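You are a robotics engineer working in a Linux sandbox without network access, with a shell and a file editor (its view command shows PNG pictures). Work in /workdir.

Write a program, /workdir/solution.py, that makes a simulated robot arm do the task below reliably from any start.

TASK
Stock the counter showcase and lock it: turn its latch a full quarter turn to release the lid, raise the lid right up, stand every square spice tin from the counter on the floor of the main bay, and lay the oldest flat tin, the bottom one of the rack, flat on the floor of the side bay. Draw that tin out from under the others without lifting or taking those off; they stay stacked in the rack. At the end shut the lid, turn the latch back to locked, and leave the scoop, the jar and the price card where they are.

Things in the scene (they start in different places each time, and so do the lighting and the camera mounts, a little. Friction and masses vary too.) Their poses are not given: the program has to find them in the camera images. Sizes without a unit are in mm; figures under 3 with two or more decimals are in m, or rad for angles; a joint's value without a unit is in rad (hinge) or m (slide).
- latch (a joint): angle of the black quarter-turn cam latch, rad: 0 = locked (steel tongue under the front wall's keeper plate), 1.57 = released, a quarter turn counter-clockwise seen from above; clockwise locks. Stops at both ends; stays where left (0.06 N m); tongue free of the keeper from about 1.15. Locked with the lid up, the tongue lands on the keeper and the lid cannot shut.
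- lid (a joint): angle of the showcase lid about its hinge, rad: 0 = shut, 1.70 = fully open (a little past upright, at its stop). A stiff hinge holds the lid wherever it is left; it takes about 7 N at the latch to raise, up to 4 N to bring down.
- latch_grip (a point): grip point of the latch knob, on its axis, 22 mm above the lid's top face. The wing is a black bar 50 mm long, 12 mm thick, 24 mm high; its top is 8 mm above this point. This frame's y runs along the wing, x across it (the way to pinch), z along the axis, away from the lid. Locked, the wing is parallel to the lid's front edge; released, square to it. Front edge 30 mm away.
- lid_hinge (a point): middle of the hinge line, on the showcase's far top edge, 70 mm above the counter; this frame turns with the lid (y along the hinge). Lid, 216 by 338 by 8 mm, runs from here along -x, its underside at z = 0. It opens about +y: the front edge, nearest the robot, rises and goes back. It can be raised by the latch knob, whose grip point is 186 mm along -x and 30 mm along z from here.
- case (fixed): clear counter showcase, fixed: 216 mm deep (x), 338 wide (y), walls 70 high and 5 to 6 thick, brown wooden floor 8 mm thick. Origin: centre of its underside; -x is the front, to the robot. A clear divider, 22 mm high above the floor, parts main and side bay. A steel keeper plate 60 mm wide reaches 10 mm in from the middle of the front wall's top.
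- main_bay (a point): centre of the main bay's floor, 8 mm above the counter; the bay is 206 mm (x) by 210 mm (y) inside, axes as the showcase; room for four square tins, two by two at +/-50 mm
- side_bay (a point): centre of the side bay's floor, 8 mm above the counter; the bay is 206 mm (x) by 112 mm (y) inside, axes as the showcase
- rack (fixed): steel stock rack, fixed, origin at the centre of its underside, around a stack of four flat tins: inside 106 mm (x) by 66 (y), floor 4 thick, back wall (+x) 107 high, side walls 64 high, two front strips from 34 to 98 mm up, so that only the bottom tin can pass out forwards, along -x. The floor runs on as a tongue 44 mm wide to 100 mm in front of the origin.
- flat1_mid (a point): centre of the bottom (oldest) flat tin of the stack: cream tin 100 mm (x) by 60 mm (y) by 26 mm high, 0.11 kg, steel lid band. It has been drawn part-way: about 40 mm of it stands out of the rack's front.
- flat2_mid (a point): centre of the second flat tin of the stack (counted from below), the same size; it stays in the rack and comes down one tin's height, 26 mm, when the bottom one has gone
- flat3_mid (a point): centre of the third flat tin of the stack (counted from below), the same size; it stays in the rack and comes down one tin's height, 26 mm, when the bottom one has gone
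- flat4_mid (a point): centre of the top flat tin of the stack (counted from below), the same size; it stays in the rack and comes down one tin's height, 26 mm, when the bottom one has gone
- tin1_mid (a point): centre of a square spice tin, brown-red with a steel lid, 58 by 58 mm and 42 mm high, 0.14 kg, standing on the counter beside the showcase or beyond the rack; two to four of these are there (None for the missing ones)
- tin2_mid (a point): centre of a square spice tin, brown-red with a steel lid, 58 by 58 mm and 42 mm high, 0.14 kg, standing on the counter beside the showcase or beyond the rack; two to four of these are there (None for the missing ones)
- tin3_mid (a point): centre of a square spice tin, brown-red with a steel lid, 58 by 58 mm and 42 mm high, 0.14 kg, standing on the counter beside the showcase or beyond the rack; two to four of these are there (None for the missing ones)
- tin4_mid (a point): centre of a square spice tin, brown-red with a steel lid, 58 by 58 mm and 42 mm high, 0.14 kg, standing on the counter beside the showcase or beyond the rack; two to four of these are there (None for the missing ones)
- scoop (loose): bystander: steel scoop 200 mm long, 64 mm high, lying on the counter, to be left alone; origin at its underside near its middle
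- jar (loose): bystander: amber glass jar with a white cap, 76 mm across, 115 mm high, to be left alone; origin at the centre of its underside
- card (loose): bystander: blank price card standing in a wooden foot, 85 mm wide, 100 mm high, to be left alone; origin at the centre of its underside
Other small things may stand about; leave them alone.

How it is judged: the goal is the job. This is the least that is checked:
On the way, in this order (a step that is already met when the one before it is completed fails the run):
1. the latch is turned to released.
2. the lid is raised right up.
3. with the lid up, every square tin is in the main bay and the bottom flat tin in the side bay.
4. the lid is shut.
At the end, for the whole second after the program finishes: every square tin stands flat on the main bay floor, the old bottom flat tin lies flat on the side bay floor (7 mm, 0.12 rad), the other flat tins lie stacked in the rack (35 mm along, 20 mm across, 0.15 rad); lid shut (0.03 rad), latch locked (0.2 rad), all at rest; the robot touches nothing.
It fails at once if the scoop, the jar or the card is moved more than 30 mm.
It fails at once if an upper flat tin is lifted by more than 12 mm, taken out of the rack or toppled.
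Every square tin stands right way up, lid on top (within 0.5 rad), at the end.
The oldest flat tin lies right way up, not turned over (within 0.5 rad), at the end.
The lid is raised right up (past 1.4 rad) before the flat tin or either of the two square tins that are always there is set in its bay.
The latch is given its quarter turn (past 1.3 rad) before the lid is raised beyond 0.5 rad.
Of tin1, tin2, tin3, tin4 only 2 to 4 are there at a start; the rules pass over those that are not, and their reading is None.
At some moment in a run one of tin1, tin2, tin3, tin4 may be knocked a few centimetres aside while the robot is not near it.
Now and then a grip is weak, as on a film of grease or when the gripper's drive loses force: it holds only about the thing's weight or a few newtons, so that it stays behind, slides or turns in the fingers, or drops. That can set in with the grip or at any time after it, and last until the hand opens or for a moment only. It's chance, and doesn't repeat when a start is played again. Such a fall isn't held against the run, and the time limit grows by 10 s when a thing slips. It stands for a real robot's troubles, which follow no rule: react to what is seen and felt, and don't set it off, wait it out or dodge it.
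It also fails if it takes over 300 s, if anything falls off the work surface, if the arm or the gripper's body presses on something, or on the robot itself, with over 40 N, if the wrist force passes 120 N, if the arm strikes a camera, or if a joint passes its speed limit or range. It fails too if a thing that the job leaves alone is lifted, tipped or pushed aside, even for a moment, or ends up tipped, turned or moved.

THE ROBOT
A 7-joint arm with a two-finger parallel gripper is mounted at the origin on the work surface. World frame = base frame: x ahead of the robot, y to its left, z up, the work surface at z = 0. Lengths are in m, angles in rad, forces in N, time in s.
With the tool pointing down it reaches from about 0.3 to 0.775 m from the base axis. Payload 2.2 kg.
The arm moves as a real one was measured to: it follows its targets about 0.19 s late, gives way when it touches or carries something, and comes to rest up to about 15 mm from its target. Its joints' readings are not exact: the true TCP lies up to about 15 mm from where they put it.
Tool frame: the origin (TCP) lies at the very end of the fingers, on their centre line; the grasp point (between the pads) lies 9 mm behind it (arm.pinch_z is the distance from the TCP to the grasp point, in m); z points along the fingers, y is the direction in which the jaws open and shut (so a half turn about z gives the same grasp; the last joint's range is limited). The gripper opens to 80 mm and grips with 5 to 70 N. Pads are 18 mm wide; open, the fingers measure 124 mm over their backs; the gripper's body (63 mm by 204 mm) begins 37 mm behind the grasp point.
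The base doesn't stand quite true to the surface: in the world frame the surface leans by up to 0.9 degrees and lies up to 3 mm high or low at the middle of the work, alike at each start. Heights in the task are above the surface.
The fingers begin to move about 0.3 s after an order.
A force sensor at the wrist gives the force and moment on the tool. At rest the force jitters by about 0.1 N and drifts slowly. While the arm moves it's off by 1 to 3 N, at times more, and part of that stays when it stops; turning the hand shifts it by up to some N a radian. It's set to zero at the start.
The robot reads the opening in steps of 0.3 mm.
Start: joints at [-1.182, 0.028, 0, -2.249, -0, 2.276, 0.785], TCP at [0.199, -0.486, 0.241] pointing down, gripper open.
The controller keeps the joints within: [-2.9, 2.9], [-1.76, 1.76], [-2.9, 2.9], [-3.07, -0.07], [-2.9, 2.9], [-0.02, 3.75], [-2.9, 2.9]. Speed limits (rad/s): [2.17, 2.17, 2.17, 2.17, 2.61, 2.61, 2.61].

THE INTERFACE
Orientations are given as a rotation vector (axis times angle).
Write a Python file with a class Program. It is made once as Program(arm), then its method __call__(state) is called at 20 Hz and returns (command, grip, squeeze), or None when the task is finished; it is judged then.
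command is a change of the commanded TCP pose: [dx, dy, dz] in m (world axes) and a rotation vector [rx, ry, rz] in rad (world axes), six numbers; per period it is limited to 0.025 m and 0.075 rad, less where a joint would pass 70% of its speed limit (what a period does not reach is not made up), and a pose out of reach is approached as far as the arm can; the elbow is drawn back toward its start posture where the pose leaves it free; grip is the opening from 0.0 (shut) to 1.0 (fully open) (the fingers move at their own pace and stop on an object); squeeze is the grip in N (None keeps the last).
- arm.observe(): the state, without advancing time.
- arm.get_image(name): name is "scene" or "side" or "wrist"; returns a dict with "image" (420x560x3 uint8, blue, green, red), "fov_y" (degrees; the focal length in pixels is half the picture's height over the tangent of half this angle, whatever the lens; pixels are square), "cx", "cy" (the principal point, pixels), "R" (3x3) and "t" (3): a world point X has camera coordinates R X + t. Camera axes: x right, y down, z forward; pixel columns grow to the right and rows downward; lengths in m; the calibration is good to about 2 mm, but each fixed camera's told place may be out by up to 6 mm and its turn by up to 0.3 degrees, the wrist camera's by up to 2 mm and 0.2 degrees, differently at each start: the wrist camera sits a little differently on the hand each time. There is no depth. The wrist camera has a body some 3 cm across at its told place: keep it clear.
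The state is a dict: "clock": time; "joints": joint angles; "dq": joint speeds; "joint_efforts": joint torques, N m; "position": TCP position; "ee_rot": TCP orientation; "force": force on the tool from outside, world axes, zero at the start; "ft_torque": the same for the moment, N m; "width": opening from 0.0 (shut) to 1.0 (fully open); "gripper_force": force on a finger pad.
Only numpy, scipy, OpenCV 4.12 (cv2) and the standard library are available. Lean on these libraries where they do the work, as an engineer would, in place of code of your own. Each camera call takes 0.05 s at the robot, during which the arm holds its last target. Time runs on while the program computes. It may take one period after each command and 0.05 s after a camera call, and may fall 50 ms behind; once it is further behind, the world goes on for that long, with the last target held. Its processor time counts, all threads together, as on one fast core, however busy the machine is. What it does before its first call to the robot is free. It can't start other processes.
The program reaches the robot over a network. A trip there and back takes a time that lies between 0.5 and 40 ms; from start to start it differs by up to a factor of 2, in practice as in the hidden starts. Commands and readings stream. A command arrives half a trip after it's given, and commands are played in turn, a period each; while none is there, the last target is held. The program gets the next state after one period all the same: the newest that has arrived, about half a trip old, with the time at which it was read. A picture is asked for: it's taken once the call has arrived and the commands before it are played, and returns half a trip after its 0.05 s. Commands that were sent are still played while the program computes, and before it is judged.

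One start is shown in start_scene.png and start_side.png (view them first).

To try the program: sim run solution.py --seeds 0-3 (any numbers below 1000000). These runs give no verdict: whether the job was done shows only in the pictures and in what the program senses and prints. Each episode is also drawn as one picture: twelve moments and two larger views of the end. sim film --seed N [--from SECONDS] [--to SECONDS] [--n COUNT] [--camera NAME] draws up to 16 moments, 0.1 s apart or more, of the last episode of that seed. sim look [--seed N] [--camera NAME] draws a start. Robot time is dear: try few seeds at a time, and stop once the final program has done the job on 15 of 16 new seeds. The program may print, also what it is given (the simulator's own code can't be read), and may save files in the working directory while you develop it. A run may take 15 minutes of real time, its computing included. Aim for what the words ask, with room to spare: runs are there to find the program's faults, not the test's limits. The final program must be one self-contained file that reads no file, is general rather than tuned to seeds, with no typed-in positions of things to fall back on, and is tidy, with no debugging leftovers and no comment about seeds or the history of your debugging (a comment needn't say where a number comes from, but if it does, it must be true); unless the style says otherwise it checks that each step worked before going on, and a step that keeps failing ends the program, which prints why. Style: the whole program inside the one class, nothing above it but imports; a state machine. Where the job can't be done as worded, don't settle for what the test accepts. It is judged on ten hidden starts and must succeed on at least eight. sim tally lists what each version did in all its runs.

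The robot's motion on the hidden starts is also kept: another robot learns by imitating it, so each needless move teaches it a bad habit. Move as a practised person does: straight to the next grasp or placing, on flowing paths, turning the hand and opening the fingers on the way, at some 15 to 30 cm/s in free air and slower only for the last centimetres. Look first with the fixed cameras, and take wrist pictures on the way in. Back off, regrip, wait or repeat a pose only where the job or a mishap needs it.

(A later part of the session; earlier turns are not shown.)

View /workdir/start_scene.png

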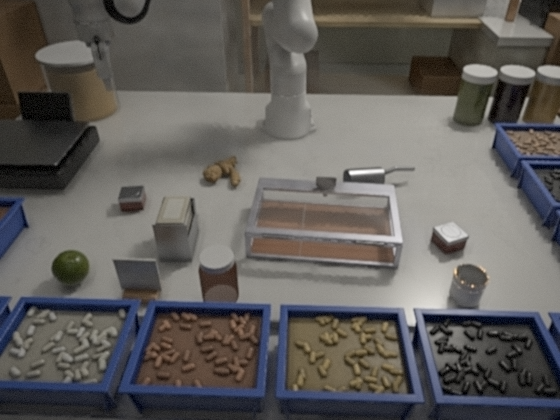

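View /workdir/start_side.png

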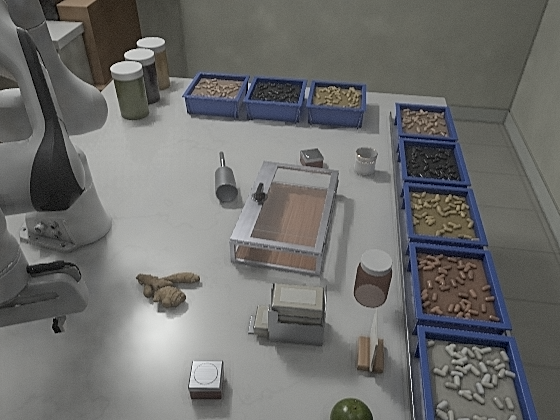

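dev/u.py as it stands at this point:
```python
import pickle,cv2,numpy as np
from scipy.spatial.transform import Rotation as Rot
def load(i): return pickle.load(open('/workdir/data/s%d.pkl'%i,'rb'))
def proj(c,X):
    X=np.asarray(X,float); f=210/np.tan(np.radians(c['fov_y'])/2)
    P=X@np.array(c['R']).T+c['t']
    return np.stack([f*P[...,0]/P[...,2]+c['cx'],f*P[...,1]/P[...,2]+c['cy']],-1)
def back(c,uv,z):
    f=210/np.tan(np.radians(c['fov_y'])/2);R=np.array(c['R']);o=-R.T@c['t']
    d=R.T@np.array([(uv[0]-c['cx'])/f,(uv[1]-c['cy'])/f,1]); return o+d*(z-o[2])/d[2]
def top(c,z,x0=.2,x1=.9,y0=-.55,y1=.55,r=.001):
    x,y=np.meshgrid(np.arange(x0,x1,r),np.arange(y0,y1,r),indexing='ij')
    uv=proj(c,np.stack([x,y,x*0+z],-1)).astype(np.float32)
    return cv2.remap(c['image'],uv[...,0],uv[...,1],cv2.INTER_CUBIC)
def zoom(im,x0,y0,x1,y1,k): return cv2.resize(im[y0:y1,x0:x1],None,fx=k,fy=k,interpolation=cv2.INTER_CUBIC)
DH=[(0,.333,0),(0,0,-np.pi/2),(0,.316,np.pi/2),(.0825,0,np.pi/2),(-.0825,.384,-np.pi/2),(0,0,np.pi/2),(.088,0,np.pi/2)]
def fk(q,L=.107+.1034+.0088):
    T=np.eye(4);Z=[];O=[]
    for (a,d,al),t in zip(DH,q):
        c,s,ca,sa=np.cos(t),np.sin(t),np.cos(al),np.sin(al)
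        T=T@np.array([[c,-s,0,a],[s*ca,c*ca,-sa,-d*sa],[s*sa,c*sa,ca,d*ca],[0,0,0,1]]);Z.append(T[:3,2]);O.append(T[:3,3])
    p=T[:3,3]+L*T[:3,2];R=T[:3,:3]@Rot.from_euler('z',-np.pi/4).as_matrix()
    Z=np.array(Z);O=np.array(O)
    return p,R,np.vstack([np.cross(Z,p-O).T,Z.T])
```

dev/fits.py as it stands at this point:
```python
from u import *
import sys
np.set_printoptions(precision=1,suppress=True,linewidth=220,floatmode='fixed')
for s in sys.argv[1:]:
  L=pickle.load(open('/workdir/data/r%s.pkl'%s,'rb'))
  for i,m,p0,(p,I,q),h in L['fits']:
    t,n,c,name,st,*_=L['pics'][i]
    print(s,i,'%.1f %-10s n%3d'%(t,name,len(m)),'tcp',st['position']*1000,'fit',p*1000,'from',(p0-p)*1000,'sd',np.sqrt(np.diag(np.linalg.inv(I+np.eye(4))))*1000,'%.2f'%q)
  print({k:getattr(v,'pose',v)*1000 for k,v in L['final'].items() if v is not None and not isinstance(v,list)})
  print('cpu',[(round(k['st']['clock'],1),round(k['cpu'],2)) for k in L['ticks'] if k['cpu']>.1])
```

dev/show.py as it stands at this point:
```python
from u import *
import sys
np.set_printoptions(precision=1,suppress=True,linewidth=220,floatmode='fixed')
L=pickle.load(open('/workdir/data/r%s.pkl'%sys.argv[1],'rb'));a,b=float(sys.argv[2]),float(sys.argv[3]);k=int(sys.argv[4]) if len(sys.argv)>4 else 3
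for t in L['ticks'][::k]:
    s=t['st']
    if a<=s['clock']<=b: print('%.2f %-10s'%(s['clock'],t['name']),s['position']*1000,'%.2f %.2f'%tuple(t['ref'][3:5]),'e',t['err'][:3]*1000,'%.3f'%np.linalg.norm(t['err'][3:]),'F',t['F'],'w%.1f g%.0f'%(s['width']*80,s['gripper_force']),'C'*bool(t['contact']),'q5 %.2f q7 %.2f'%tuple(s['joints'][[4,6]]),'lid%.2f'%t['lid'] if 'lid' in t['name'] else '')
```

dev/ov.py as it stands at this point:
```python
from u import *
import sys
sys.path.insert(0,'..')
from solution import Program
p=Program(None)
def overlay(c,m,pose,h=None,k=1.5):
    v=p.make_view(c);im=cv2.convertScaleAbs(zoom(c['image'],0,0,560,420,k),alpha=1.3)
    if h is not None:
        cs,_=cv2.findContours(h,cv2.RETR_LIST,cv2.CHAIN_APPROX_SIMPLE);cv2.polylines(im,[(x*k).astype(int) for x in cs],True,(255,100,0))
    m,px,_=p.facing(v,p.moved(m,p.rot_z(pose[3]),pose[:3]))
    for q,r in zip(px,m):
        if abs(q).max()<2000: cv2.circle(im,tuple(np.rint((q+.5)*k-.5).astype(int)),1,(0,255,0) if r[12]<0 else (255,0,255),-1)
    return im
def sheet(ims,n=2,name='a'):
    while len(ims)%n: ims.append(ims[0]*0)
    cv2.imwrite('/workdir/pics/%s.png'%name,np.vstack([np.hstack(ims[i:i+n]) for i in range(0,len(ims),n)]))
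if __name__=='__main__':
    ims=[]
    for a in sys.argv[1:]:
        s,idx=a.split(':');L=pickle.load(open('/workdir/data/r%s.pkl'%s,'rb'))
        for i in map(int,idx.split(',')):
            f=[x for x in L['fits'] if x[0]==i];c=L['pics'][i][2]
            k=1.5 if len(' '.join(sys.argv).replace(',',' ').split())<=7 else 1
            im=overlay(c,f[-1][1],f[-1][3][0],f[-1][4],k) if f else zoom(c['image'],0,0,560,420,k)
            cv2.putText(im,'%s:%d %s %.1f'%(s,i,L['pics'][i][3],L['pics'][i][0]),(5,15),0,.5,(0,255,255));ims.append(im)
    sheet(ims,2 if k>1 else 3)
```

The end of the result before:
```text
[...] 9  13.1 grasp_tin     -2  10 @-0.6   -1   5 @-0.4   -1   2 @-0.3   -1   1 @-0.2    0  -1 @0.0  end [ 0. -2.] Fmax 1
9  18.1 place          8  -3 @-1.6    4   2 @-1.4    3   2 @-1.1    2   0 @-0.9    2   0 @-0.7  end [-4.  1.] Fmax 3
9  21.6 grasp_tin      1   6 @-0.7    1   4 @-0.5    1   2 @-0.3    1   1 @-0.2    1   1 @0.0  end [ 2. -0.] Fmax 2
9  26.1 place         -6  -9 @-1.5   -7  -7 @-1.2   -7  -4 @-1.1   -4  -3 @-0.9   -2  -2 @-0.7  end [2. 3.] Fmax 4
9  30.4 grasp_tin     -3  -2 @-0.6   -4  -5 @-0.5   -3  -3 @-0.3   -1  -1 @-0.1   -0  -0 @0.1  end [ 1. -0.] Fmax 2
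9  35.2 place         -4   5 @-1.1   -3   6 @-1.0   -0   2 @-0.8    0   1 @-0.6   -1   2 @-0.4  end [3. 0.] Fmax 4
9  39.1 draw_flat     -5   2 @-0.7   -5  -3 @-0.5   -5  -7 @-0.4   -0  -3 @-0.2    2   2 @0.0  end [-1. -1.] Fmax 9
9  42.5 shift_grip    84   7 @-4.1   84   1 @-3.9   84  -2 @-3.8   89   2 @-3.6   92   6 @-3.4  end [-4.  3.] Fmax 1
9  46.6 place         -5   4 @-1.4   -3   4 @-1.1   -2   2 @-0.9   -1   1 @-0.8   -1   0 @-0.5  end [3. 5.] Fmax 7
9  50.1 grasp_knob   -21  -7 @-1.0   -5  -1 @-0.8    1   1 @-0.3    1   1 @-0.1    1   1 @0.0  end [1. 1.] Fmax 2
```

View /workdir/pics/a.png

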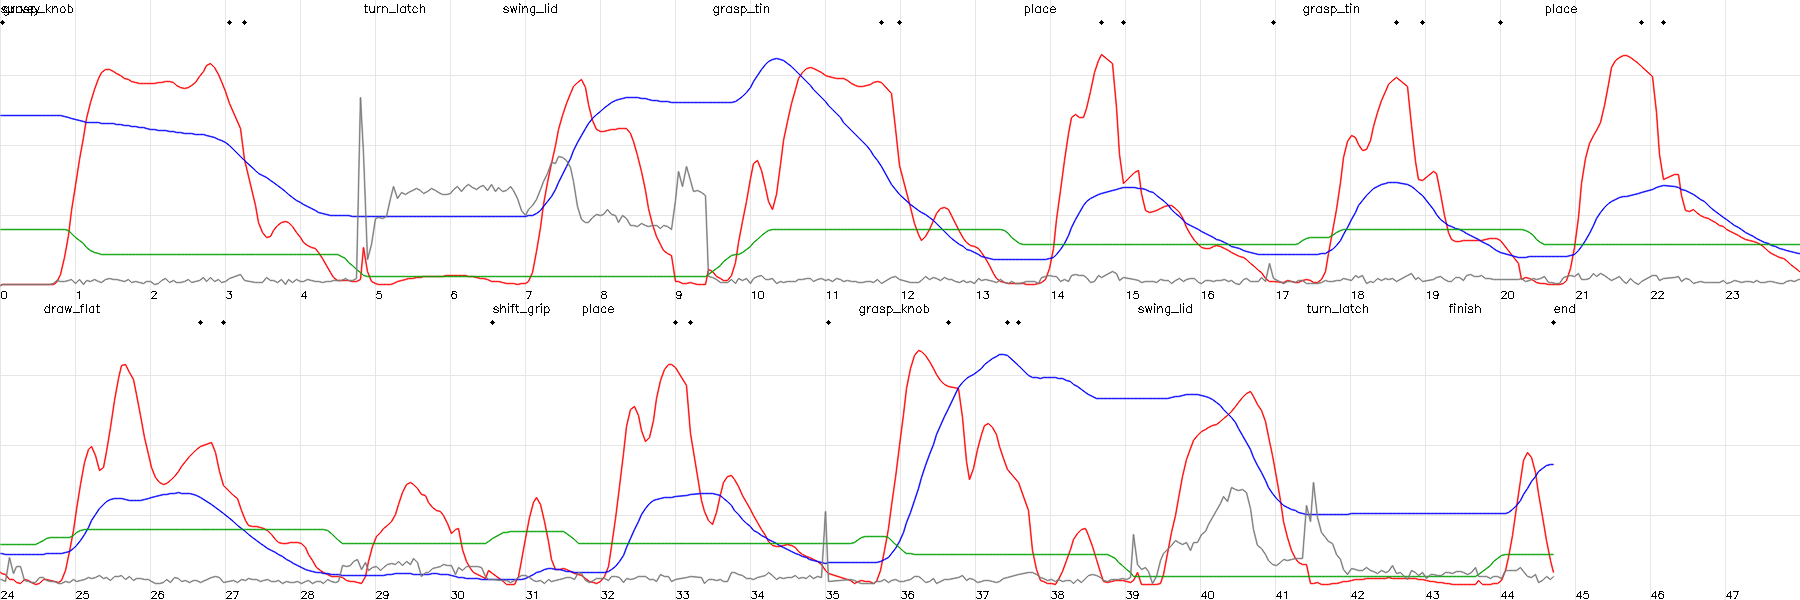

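```bash
cd /workdir/dev; cat > pl.py <<'E'
from u import *
import sys
L=pickle.load(open('/workdir/data/r%s.pkl'%sys.argv[1],'rb'))
print(' '.join('%d:%s%.1f'%(i,q[1][:2],q[0]) for i,q in enumerate(L['pics'])))
E
python3 pl.py 7; python3 pl.py 8; python3 fits.py 8 | grep -E " (3[5-8]|56)\.[0-9] "; python3 fits.py 6 | grep -E " (1[89])\.[0-9] "; python3 show.py 7 34 37 2; python3 show.py 9 38 40 2
```

```text
0:sc0.0 1:si0.0 2:wr0.0 3:wr3.2 4:wr3.4 5:wr11.9 6:wr12.1 7:wr15.3 8:wr15.8 9:sc17.8 10:wr20.7 11:wr21.1 12:sc22.1 13:si22.1 14:wr25.0 15:wr25.4 16:sc27.4 17:wr30.1 18:wr30.4 19:sc31.4 20:si31.4 21:wr34.8 22:wr35.0 23:wr36.7 24:wr36.7 25:wr37.2 26:wr38.3 27:wr43.4 28:wr43.6 29:wr47.2 30:wr49.8 31:wr50.2 32:sc51.9 33:si51.9 34:wr53.5 35:wr54.2 36:wr54.4 37:wr61.6 38:sc61.6 39:si61.6
0:sc0.0 1:si0.0 2:wr0.0 3:wr3.1 4:wr3.3 5:wr11.9 6:wr12.1 7:wr15.2 8:wr15.7 9:sc18.0 10:wr19.5 11:wr19.8 12:sc20.9 13:si20.9 14:wr22.7 15:wr23.0 16:sc24.9 17:wr27.6 18:wr28.0 19:sc29.0 20:si29.0 21:wr31.7 22:wr32.1 23:sc34.2 24:wr36.9 25:wr37.1 26:sc38.3 27:si38.3 28:wr41.5 29:wr41.8 30:wr46.2 31:wr46.4 32:wr50.0 33:wr52.5 34:wr52.8 35:wr56.5 36:wr58.2 37:wr59.1 38:wr61.0 39:wr61.9 40:wr63.7 41:wr64.6 42:wr66.3 43:wr67.1 44:wr68.9 45:wr69.8 46:wr71.7 47:wr72.6 48:sc72.9 49:si72.9
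8 24 36.9 grasp_tin  n 48 tcp [ 569.3 -282.8  148.0] fit [ 590.9 -325.9    3.3 1129.6] from [ -0.1  -0.9  -3.3 -30.8] sd [0.2 0.3 0.7 6.9] 0.94
8 24 36.9 grasp_tin  n 40 tcp [ 569.3 -282.8  148.0] fit [ 591.5 -324.3    7.4 1129.6] from [-0.6 -1.6 -4.1  0.0] sd [   0.2    0.5    1.0 1000.0] 0.66
8 25 37.1 grasp_tin  n 48 tcp [ 581.1 -342.9  134.8] fit [ 589.3 -324.9    1.3 1130.2] from [ 2.2  0.5  5.8 -0.5] sd [0.2 0.2 0.6 6.5] 0.78
8 25 37.1 grasp_tin  n 40 tcp [ 581.1 -342.9  134.8] fit [ 590.1 -323.9    5.7 1130.2] from [-0.8 -0.9 -4.3  0.0] sd [   0.2    0.2    0.7 1000.0] 0.86
8 35 56.5 grasp_knob n 48 tcp [550.8  49.1 252.8] fit [ 581.8  200.9   28.4 3236.4] from [-1.7  2.1 -4.7 -2.3] sd [0.3 0.7 1.5 9.6] 0.64
8 35 56.5 grasp_knob n 40 tcp [550.8  49.1 252.8] fit [ 578.3  209.6   12.6 3236.4] from [ 3.6 -8.7 15.8  0.0] sd [   0.4    1.0    2.0 1000.0] 0.69
8 35 56.5 grasp_knob n 48 tcp [550.8  49.1 252.8] fit [ 583.4  111.9   28.3 3236.0] from [-1.9 -0.4 -4.6 -5.2] sd [ 0.4  0.4  2.1 12.5] 0.37
8 35 56.5 grasp_knob n 40 tcp [550.8  49.1 252.8] fit [ 580.0  114.0   15.5 3236.0] from [ 3.5 -2.1 12.8 -0.0] sd [   0.4    0.4    2.0 1000.0] 0.72
8 35 56.5 grasp_knob n 48 tcp [550.8  49.1 252.8] fit [501.3 115.0  22.0  36.3] from [ 1.4 -1.8  3.7  6.2] sd [ 0.7  0.3  1.6 10.9] 0.82
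8 35 56.5 grasp_knob n 40 tcp [550.8  49.1 252.8] fit [501.8 113.3  26.8  36.3] from [-0.5  1.7 -4.8  0.0] sd [   1.3    0.7    3.3 1000.0] 0.36
8 35 56.5 grasp_knob n 48 tcp [550.8  49.1 252.8] fit [501.3 115.0  22.0  36.3] from [ 1.4 -1.8  3.7  6.2] sd [ 0.7  0.3  1.6 10.9] 0.82
8 35 56.5 grasp_knob n 40 tcp [550.8  49.1 252.8] fit [501.8 113.3  26.8  36.3] from [-0.5  1.7 -4.8  0.0] sd [   1.3    0.7    3.3 1000.0] 0.36
6 11 19.0 grasp_tin  n 48 tcp [573.9 380.9 127.3] fit [ 591.6  387.4    7.2 1434.3] from [ -1.6  -2.0  -7.2 -27.0] sd [0.2 0.1 0.6 6.1] 0.80
6 11 19.0 grasp_tin  n 40 tcp [573.9 380.9 127.3] fit [ 592.9  387.4   11.9 1434.3] from [-1.2 -0.0 -4.8  0.0] sd [   0.2    0.1    0.6 1000.0] 0.83
34.01 place      [541.0 -70.7 194.1] -0.14 0.00 e [ 3.7 -0.6  5.9] 0.022 F [-0.1 -0.0 -0.2] w57.3 g50  q5 -0.01 q7 0.85 
34.11 place      [537.2 -41.4 195.0] -0.13 0.00 e [ 3.6 -0.1  5.0] 0.020 F [-0.4 -0.0  1.1] w57.3 g50  q5 -0.02 q7 0.89 
34.21 place      [533.6 -12.2 195.7] -0.11 0.00 e [3.4 0.4 4.3] 0.019 F [ 0.1 -0.2  0.3] w57.3 g50  q5 -0.02 q7 0.93 
34.31 place      [530.0  17.0 196.4] -0.10 0.00 e [3.1 0.9 3.6] 0.018 F [ 0.2  0.1 -0.7] w57.3 g50  q5 -0.02 q7 0.98 
34.41 place      [526.7  46.2 197.0] -0.09 0.00 e [2.7 1.5 3.0] 0.017 F [ 0.4  0.4 -0.1] w57.3 g50  q5 -0.03 q7 1.02 
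34.51 place      [523.2  75.3 197.0] -0.07 0.00 e [2.3 2.2 2.6] 0.015 F [0.3 0.2 0.5] w57.3 g50  q5 -0.03 q7 1.07 
34.61 place      [518.8 103.9 196.8] -0.06 0.00 e [2.8 3.2 1.2] 0.011 F [-0.2  0.0  0.4] w57.3 g50  q5 -0.04 q7 1.12 
34.71 place      [514.1 132.0 194.1] -0.06 0.00 e [ 3.7  4.6 -0.2] 0.007 F [0.7 0.6 0.4] w57.3 g50  q5 -0.05 q7 1.16 
34.81 place      [509.2 157.8 186.7] -0.05 0.00 e [ 5.1  6.4 -0.1] 0.006 F [-0.7 -0.1 -0.1] w57.3 g50  q5 -0.06 q7 1.21 
34.99 place      [501.5 192.2 162.8] -0.04 0.00 e [8.0 9.2 1.7] 0.005 F [-0.4  0.6 -0.7] w57.3 g50  q5 -0.08 q7 1.27 
35.17 place      [500.4 205.6 142.4] -0.04 0.00 e [ 7.1  8.8 -1.5] 0.006 F [ 0.1 -0.7 -0.1] w57.3 g50  q5 -0.10 q7 1.30 
35.27 place      [500.6 209.8 133.3] -0.04 0.00 e [ 6.5  5.3 -0.6] 0.008 F [ 0.0 -0.4 -0.2] w57.3 g50  q5 -0.11 q7 1.31 
35.38 place      [501.9 212.4 125.8] -0.04 0.00 e [ 5.0  2.9 -2.5] 0.007 F [ 0.6 -0.4  0.3] w57.3 g50  q5 -0.12 q7 1.31 
35.48 place      [503.4 214.9 117.3] -0.04 0.00 e [ 3.5  0.5 -0.9] 0.004 F [ 0.7 -0.1  0.1] w57.3 g50  q5 -0.12 q7 1.31 
35.58 place      [504.4 216.6 108.0] -0.04 0.00 e [ 2.6 -1.1  1.1] 0.003 F [-0.2  0.3  0.2] w57.3 g50  q5 -0.13 q7 1.32 
35.67 place      [504.9 217.0  98.8] -0.04 0.00 e [ 2.0 -1.6  1.3] 0.004 F [-0.1  0.3 -0.2] w57.3 g50  q5 -0.13 q7 1.32 
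35.77 place      [505.4 216.7  91.1] -0.04 0.00 e [ 1.6 -1.2  1.5] 0.005 F [-0.0 -0.0 -0.4] w57.3 g50  q5 -0.13 q7 1.32 
35.88 lift_again [507.5 217.2  88.2] -0.04 0.00 e [-2.1 -0.5  4.6] 0.002 F [0.5 0.2 3.5] w57.3 g50  q5 -0.13 q7 1.32 
35.98 lift_again [509.2 217.8  88.3] -0.04 0.00 e [-3.8 -1.1  4.5] 0.007 F [-0.2 -0.7  0.9] w57.3 g50  q5 -0.13 q7 1.32 
36.08 lift_again [510.8 219.2  90.6] -0.04 0.00 e [-5.4 -2.6  2.2] 0.012 F [-0.1 -0.0 -0.4] w57.3 g50  q5 -0.13 q7 1.32 
36.17 lift_again [512.3 219.9  96.3] -0.04 0.00 e [-6.9 -3.2 -0.9] 0.018 F [ 0.2 -0.5 -0.8] w57.3 g50  q5 -0.13 q7 1.32 
36.27 lift_again [513.0 218.9 107.7] -0.04 0.00 e [-7.7 -2.2 -3.1] 0.020 F [-0.1 -0.2  0.1] w57.3 g50  q5 -0.13 q7 1.32 
36.38 lift_again [513.5 217.7 123.6] -0.04 0.00 e [-8.1 -1.0 -3.3] 0.023 F [0.5 0.5 0.1] w57.3 g50  q5 -0.12 q7 1.32 
36.48 lift_again [513.5 217.4 138.4] -0.04 0.00 e [-8.1 -0.7 -2.3] 0.026 F [ 0.2 -0.8  1.3] w57.3 g50  q5 -0.11 q7 1.32 
36.58 lift_again [513.2 218.2 147.8] -0.04 0.00 e [-7.8 -1.5 -2.2] 0.028 F [-0.4 -0.5  1.0] w57.3 g50  q5 -0.10 q7 1.31 
36.67 lift_again [512.4 219.1 151.0] -0.04 0.00 e [-7.0 -2.4 -1.6] 0.025 F [ 0.2 -0.1  0.6] w57.3 g50  q5 -0.09 q7 1.31 
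36.94 place      [507.9 217.9 147.4] -0.04 0.00 e [-2.6 -1.2  2.6] 0.010 F [ 0.0 -0.1  0.1] w57.3 g50  q5 -0.07 q7 1.29 
38.07 draw_flat  [ 524.7 -198.2  112.5] 0.11 0.60 e [ 0.1 -4.5 -2.7] 0.022 F [ 0.1 -0.4 -0.1] w80.0 g0  q5 1.30 q7 -0.98 
38.17 draw_flat  [ 528.2 -208.6  105.0] 0.10 0.60 e [ 2.5 -5.6 -3.0] 0.024 F [-0.3  0.8  0.1] w80.0 g0  q5 1.36 q7 -1.08 
38.36 draw_flat  [ 532.0 -225.3   84.8] 0.10 0.60 e [4.6 0.9 2.2] 0.012 F [ 0.1 -0.1 -0.1] w80.0 g0  q5 1.53 q7 -1.31 
38.46 draw_flat  [ 533.2 -230.3   74.4] 0.10 0.60 e [4.9 3.1 0.9] 0.012 F [-0.1 -0.3 -0.7] w80.0 g0  q5 1.59 q7 -1.40 
38.56 draw_flat  [ 532.9 -233.7   64.9] 0.10 0.60 e [5.1 5.5 2.4] 0.015 F [-0.2 -0.3 -0.3] w80.0 g0  q5 1.68 q7 -1.49 
38.66 draw_flat  [ 532.8 -236.6   55.5] 0.10 0.60 e [5.1 7.9 5.9] 0.018 F [ 0.1 -0.2 -0.4] w80.0 g0  q5 1.74 q7 -1.56 
38.76 draw_flat  [ 534.3 -236.5   47.1] 0.10 0.60 e [3.5 7.3 6.3] 0.016 F [-0.0 -0.7 -0.4] w80.0 g0  q5 1.79 q7 -1.60 
38.86 draw_flat  [ 536.6 -234.1   40.7] 0.10 0.60 e [1.0 4.6 5.1] 0.012 F [ 0.1 -0.4 -0.4] w80.0 g0  q5 1.83 q7 -1.62 
38.96 draw_flat  [ 538.9 -230.9   36.1] 0.10 0.60 e [-1.3  1.3  3.0] 0.009 F [-0.1 -0.2  0.3] w80.0 g0  q5 1.86 q7 -1.64 
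39.06 draw_flat  [ 540.1 -228.5   31.8] 0.10 0.60 e [-2.5 -1.3  0.7] 0.007 F [ 0.1 -0.1 -0.0] w80.0 g0  q5 1.89 q7 -1.65 
39.16 draw_flat  [ 539.8 -227.5   27.3] 0.10 0.60 e [-2.2 -2.2 -1.2] 0.006 F [ 0.4  0.2 -0.4] w80.0 g0  q5 1.91 q7 -1.66 
39.26 draw_flat  [ 538.2 -228.1   22.9] 0.10 0.60 e [-0.6 -1.6 -2.5] 0.003 F [-0.1 -0.1 -0.4] w80.0 g0  q5 1.93 q7 -1.67 
39.36 draw_flat  [ 536.9 -229.6   19.9] 0.10 0.60 e [ 0.7 -0.2 -2.4] 0.003 F [0.0 0.1 0.0] w80.0 g0  q5 1.94 q7 -1.67 
39.46 draw_flat  [ 536.2 -230.8   17.8] 0.10 0.60 e [ 1.3  1.0 -0.7] 0.006 F [-0.3 -0.2 -0.0] w80.0 g0  q5 1.94 q7 -1.67 
39.56 draw_flat  [ 536.2 -231.2   16.3] 0.10 0.60 e [1.4 1.4 0.8] 0.010 F [-0.3  0.3 -0.4] w73.2 g0 C q5 1.95 q7 -1.67 
39.66 draw_flat  [ 536.4 -231.2   15.2] 0.10 0.60 e [1.1 1.4 1.9] 0.015 F [-0.1 -0.2  0.1] w63.6 g0 C q5 1.95 q7 -1.67 
39.76 draw_flat  [ 537.0 -231.2   14.8] 0.10 0.60 e [0.6 1.4 2.3] 0.019 F [-0.8  0.4  1.3] w59.6 g20  q5 1.95 q7 -1.66 
39.86 draw_flat  [ 537.7 -231.4   14.9] 0.10 0.60 e [-0.2  1.6  2.2] 0.020 F [-1.4  0.5  3.1] w59.6 g20  q5 1.95 q7 -1.66 
39.96 draw_flat  [ 538.3 -231.5   14.9] 0.10 0.54 e [-1.0  1.7  2.2] 0.017 F [-0.9  0.5  3.2] w59.6 g20  q5 1.96 q7 -1.65
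```

```bash
cd /workdir/dev; cat > m7.py <<'E'
from u import *
import sys
np.set_printoptions(precision=2,suppress=True,linewidth=220,floatmode='fixed')
for s in sys.argv[1:]:
    L=pickle.load(open('/workdir/data/r%s.pkl'%s,'rb'));T=[k for k in L['ticks'] if k['name'] in('draw_flat','shift_grip')]
    q=np.array([k['st']['joints'] for k in T]);i=[j for j,k in enumerate(T) if k['op']==0][6]
    print(s,'rack',L['final']['rack'],'grip',q[i],'end',q[-1],'maxq6 %.2f'%q[:,5].max(),'dq',np.abs([k['st']['dq'] for k in T]).max(0))
E
python3 m7.py 2 3 4 5 6 7 8 9; python3 show.py 9 39.7 43.2 3; python3 ov.py 7:19,20,21,22,23 8:35
```

View /workdir/pics/a.png

```text
2 rack [ 0.61 -0.22  0.00 -0.10] grip [-0.80  0.72  0.33 -2.36 -0.16  3.58  0.44] end [-0.47  0.45  0.03 -2.40 -0.05  2.85  0.51] maxq6 3.60 dq [1.07 0.62 0.65 0.52 0.45 0.77 0.96]
3 rack [ 0.59 -0.23  0.00 -0.08] grip [-1.01  0.74  0.54 -2.39  0.06  3.57  0.11] end [-0.46  0.43 -0.01 -2.44  0.01  2.87  0.40] maxq6 3.59 dq [1.13 0.69 0.86 0.44 0.97 0.85 1.34]
4 rack [ 0.60 -0.23  0.00 -0.08] grip [-0.91  0.75  0.44 -2.33 -0.09  3.54  0.29] end [-0.49  0.45  0.02 -2.40 -0.04  2.85  0.43] maxq6 3.58 dq [1.03 0.66 0.78 0.84 0.84 0.81 1.30]
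5 rack [ 0.58 -0.23  0.00 -0.12] grip [-0.86  0.71  0.36 -2.40 -0.16  3.61  0.40] end [-0.49  0.42  0.02 -2.47 -0.05  2.88  0.48] maxq6 3.63 dq [1.04 0.60 0.79 0.86 0.80 0.81 1.21]
6 rack [ 0.62 -0.22  0.00  0.02] grip [-1.08  0.84  0.69 -2.28  0.32  3.50 -0.25] end [-0.42  0.48 -0.04 -2.33  0.06  2.81  0.30] maxq6 3.51 dq [1.19 0.73 0.95 0.70 1.18 0.92 1.49]
7 rack [ 0.59 -0.21  0.00  0.07] grip [-1.19  0.82  0.74 -2.35  0.25  3.46 -0.32] end [-0.48  0.45 -0.01 -2.42  0.01  2.86  0.21] maxq6 3.49 dq [1.27 0.68 1.07 0.81 1.30 0.81 1.56]
8 rack [ 0.62 -0.23  0.00 -0.02] grip [-1.00  0.79  0.53 -2.30  0.02  3.51  0.09] end [-0.47  0.47  0.00 -2.35 -0.01  2.82  0.37] maxq6 3.52 dq [1.04 0.55 0.74 0.51 0.80 0.73 1.22]
9 rack [ 0.61 -0.21  0.00  0.12] grip [-0.62  0.64  0.26 -2.05  1.94  3.00 -1.67] end [-0.20  0.49 -0.25 -2.33  0.35  2.79 -0.05] maxq6 3.16 dq [0.78 0.56 0.63 0.77 1.39 0.94 1.53]
39.76 draw_flat  [ 537.0 -231.2   14.8] 0.10 0.60 e [0.6 1.4 2.3] 0.019 F [-0.8  0.4  1.3] w59.6 g20  q5 1.95 q7 -1.66 
39.91 draw_flat  [ 538.1 -231.5   14.9] 0.10 0.57 e [-0.5  1.7  2.2] 0.019 F [-1.2  0.4  2.5] w59.6 g20  q5 1.95 q7 -1.65 
40.06 draw_flat  [ 536.7 -231.7   14.8] 0.10 0.48 e [-2.8  1.4  2.3] 0.015 F [2.4 1.1 2.8] w59.6 g20  q5 1.96 q7 -1.64 
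40.21 draw_flat  [ 525.3 -233.3   14.7] 0.10 0.41 e [-6.2  1.2  2.4] 0.009 F [1.5 2.3 2.3] w59.6 g20  q5 1.93 q7 -1.60 
40.36 draw_flat  [ 508.1 -235.4   14.0] 0.10 0.35 e [-5.3  1.4  2.7] 0.010 F [0.4 2.2 2.6] w59.6 g20  q5 1.80 q7 -1.47 
40.51 draw_flat  [ 491.6 -236.8   13.4] 0.10 0.28 e [-2.7  1.1  3.0] 0.018 F [0.1 2.1 2.1] w59.6 g20  q5 1.63 q7 -1.30 
40.66 draw_flat  [ 477.8 -237.9   12.9] 0.10 0.20 e [-0.5  0.8  3.2] 0.017 F [0.6 2.4 1.3] w59.6 g20  q5 1.44 q7 -1.11 
40.81 draw_flat  [ 463.1 -242.0   12.5] 0.10 0.11 e [2.4 3.4 3.4] 0.011 F [ 0.1 -0.3  1.8] w59.6 g20  q5 1.23 q7 -0.89 
40.96 draw_flat  [ 448.6 -243.2   11.7] 0.10 0.02 e [2.5 2.8 3.2] 0.015 F [ 0.3 -0.6  2.5] w59.6 g20  q5 1.04 q7 -0.69 
41.11 draw_flat  [ 435.8 -239.5   11.3] 0.10 0.00 e [-0.2 -2.7  2.1] 0.023 F [0.3 0.2 1.8] w59.6 g20  q5 0.86 q7 -0.53 
41.26 draw_flat  [ 423.4 -238.7   11.1] 0.10 0.00 e [-2.9 -5.4  0.9] 0.034 F [ 0.1 -0.0 -1.1] w59.6 g20  q5 0.72 q7 -0.39 
41.41 draw_flat  [ 415.4 -242.8   11.5] 0.10 0.00 e [-4.7 -2.4  0.1] 0.028 F [-0.1  0.7  1.3] w59.6 g20  q5 0.62 q7 -0.31 
41.56 draw_flat  [ 413.5 -247.0   13.1] 0.10 0.00 e [-4.9  1.5 -1.5] 0.015 F [0.5 0.4 1.9] w59.6 g20  q5 0.56 q7 -0.26 
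41.71 draw_flat  [ 412.8 -247.9   14.1] 0.10 0.00 e [-4.2  2.4 -2.6] 0.015 F [ 0.4 -0.2  1.5] w59.6 g20  q5 0.53 q7 -0.23 
41.86 shift_grip [ 410.1 -247.5   13.0] 0.10 0.00 e [-1.5  2.0 -1.5] 0.017 F [ 0.2  0.1 -0.0] w66.4 g0  q5 0.50 q7 -0.21 
42.11 shift_grip [ 405.8 -247.1    9.7] 0.10 0.00 e [3.2 1.6 2.0] 0.018 F [-0.1  0.0 -0.6] w75.9 g0  q5 0.48 q7 -0.20 
42.26 shift_grip [ 407.8 -246.1   10.3] 0.10 0.00 e [4.0 0.8 1.8] 0.015 F [-0.6  0.1 -0.7] w75.9 g0  q5 0.46 q7 -0.19 
42.41 shift_grip [ 421.1 -243.8   14.4] 0.10 0.00 e [-0.1 -0.9 -0.9] 0.005 F [-0.6  0.2 -0.8] w75.9 g0  q5 0.44 q7 -0.16 
42.56 shift_grip [ 437.8 -241.2   20.4] 0.10 0.00 e [ 0.2 -2.5 -4.3] 0.008 F [ 0.7  0.8 -0.2] w75.9 g0  q5 0.41 q7 -0.12 
42.71 shift_grip [ 445.2 -240.4   23.1] 0.10 0.00 e [ 2.8 -2.6 -5.5] 0.010 F [ 0.6  0.0 -0.5] w75.9 g0  q5 0.39 q7 -0.09 
42.86 shift_grip [ 445.4 -240.8   22.7] 0.10 0.00 e [ 4.0 -2.1 -4.9] 0.006 F [ 0.2  0.3 -0.2] w75.9 g0  q5 0.37 q7 -0.07 
43.01 shift_grip [ 445.8 -241.3   21.7] 0.10 0.00 e [ 3.6 -1.6 -3.9] 0.003 F [ 0.2 -0.2 -0.2] w64.4 g0 C q5 0.35 q7 -0.06 
43.16 place      [ 447.1 -241.8   21.4] 0.10 0.00 e [ 2.3 -1.0 -3.6] 0.003 F [ 0.0 -0.0  0.5] w59.1 g50  q5 0.33 q7 -0.05
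```

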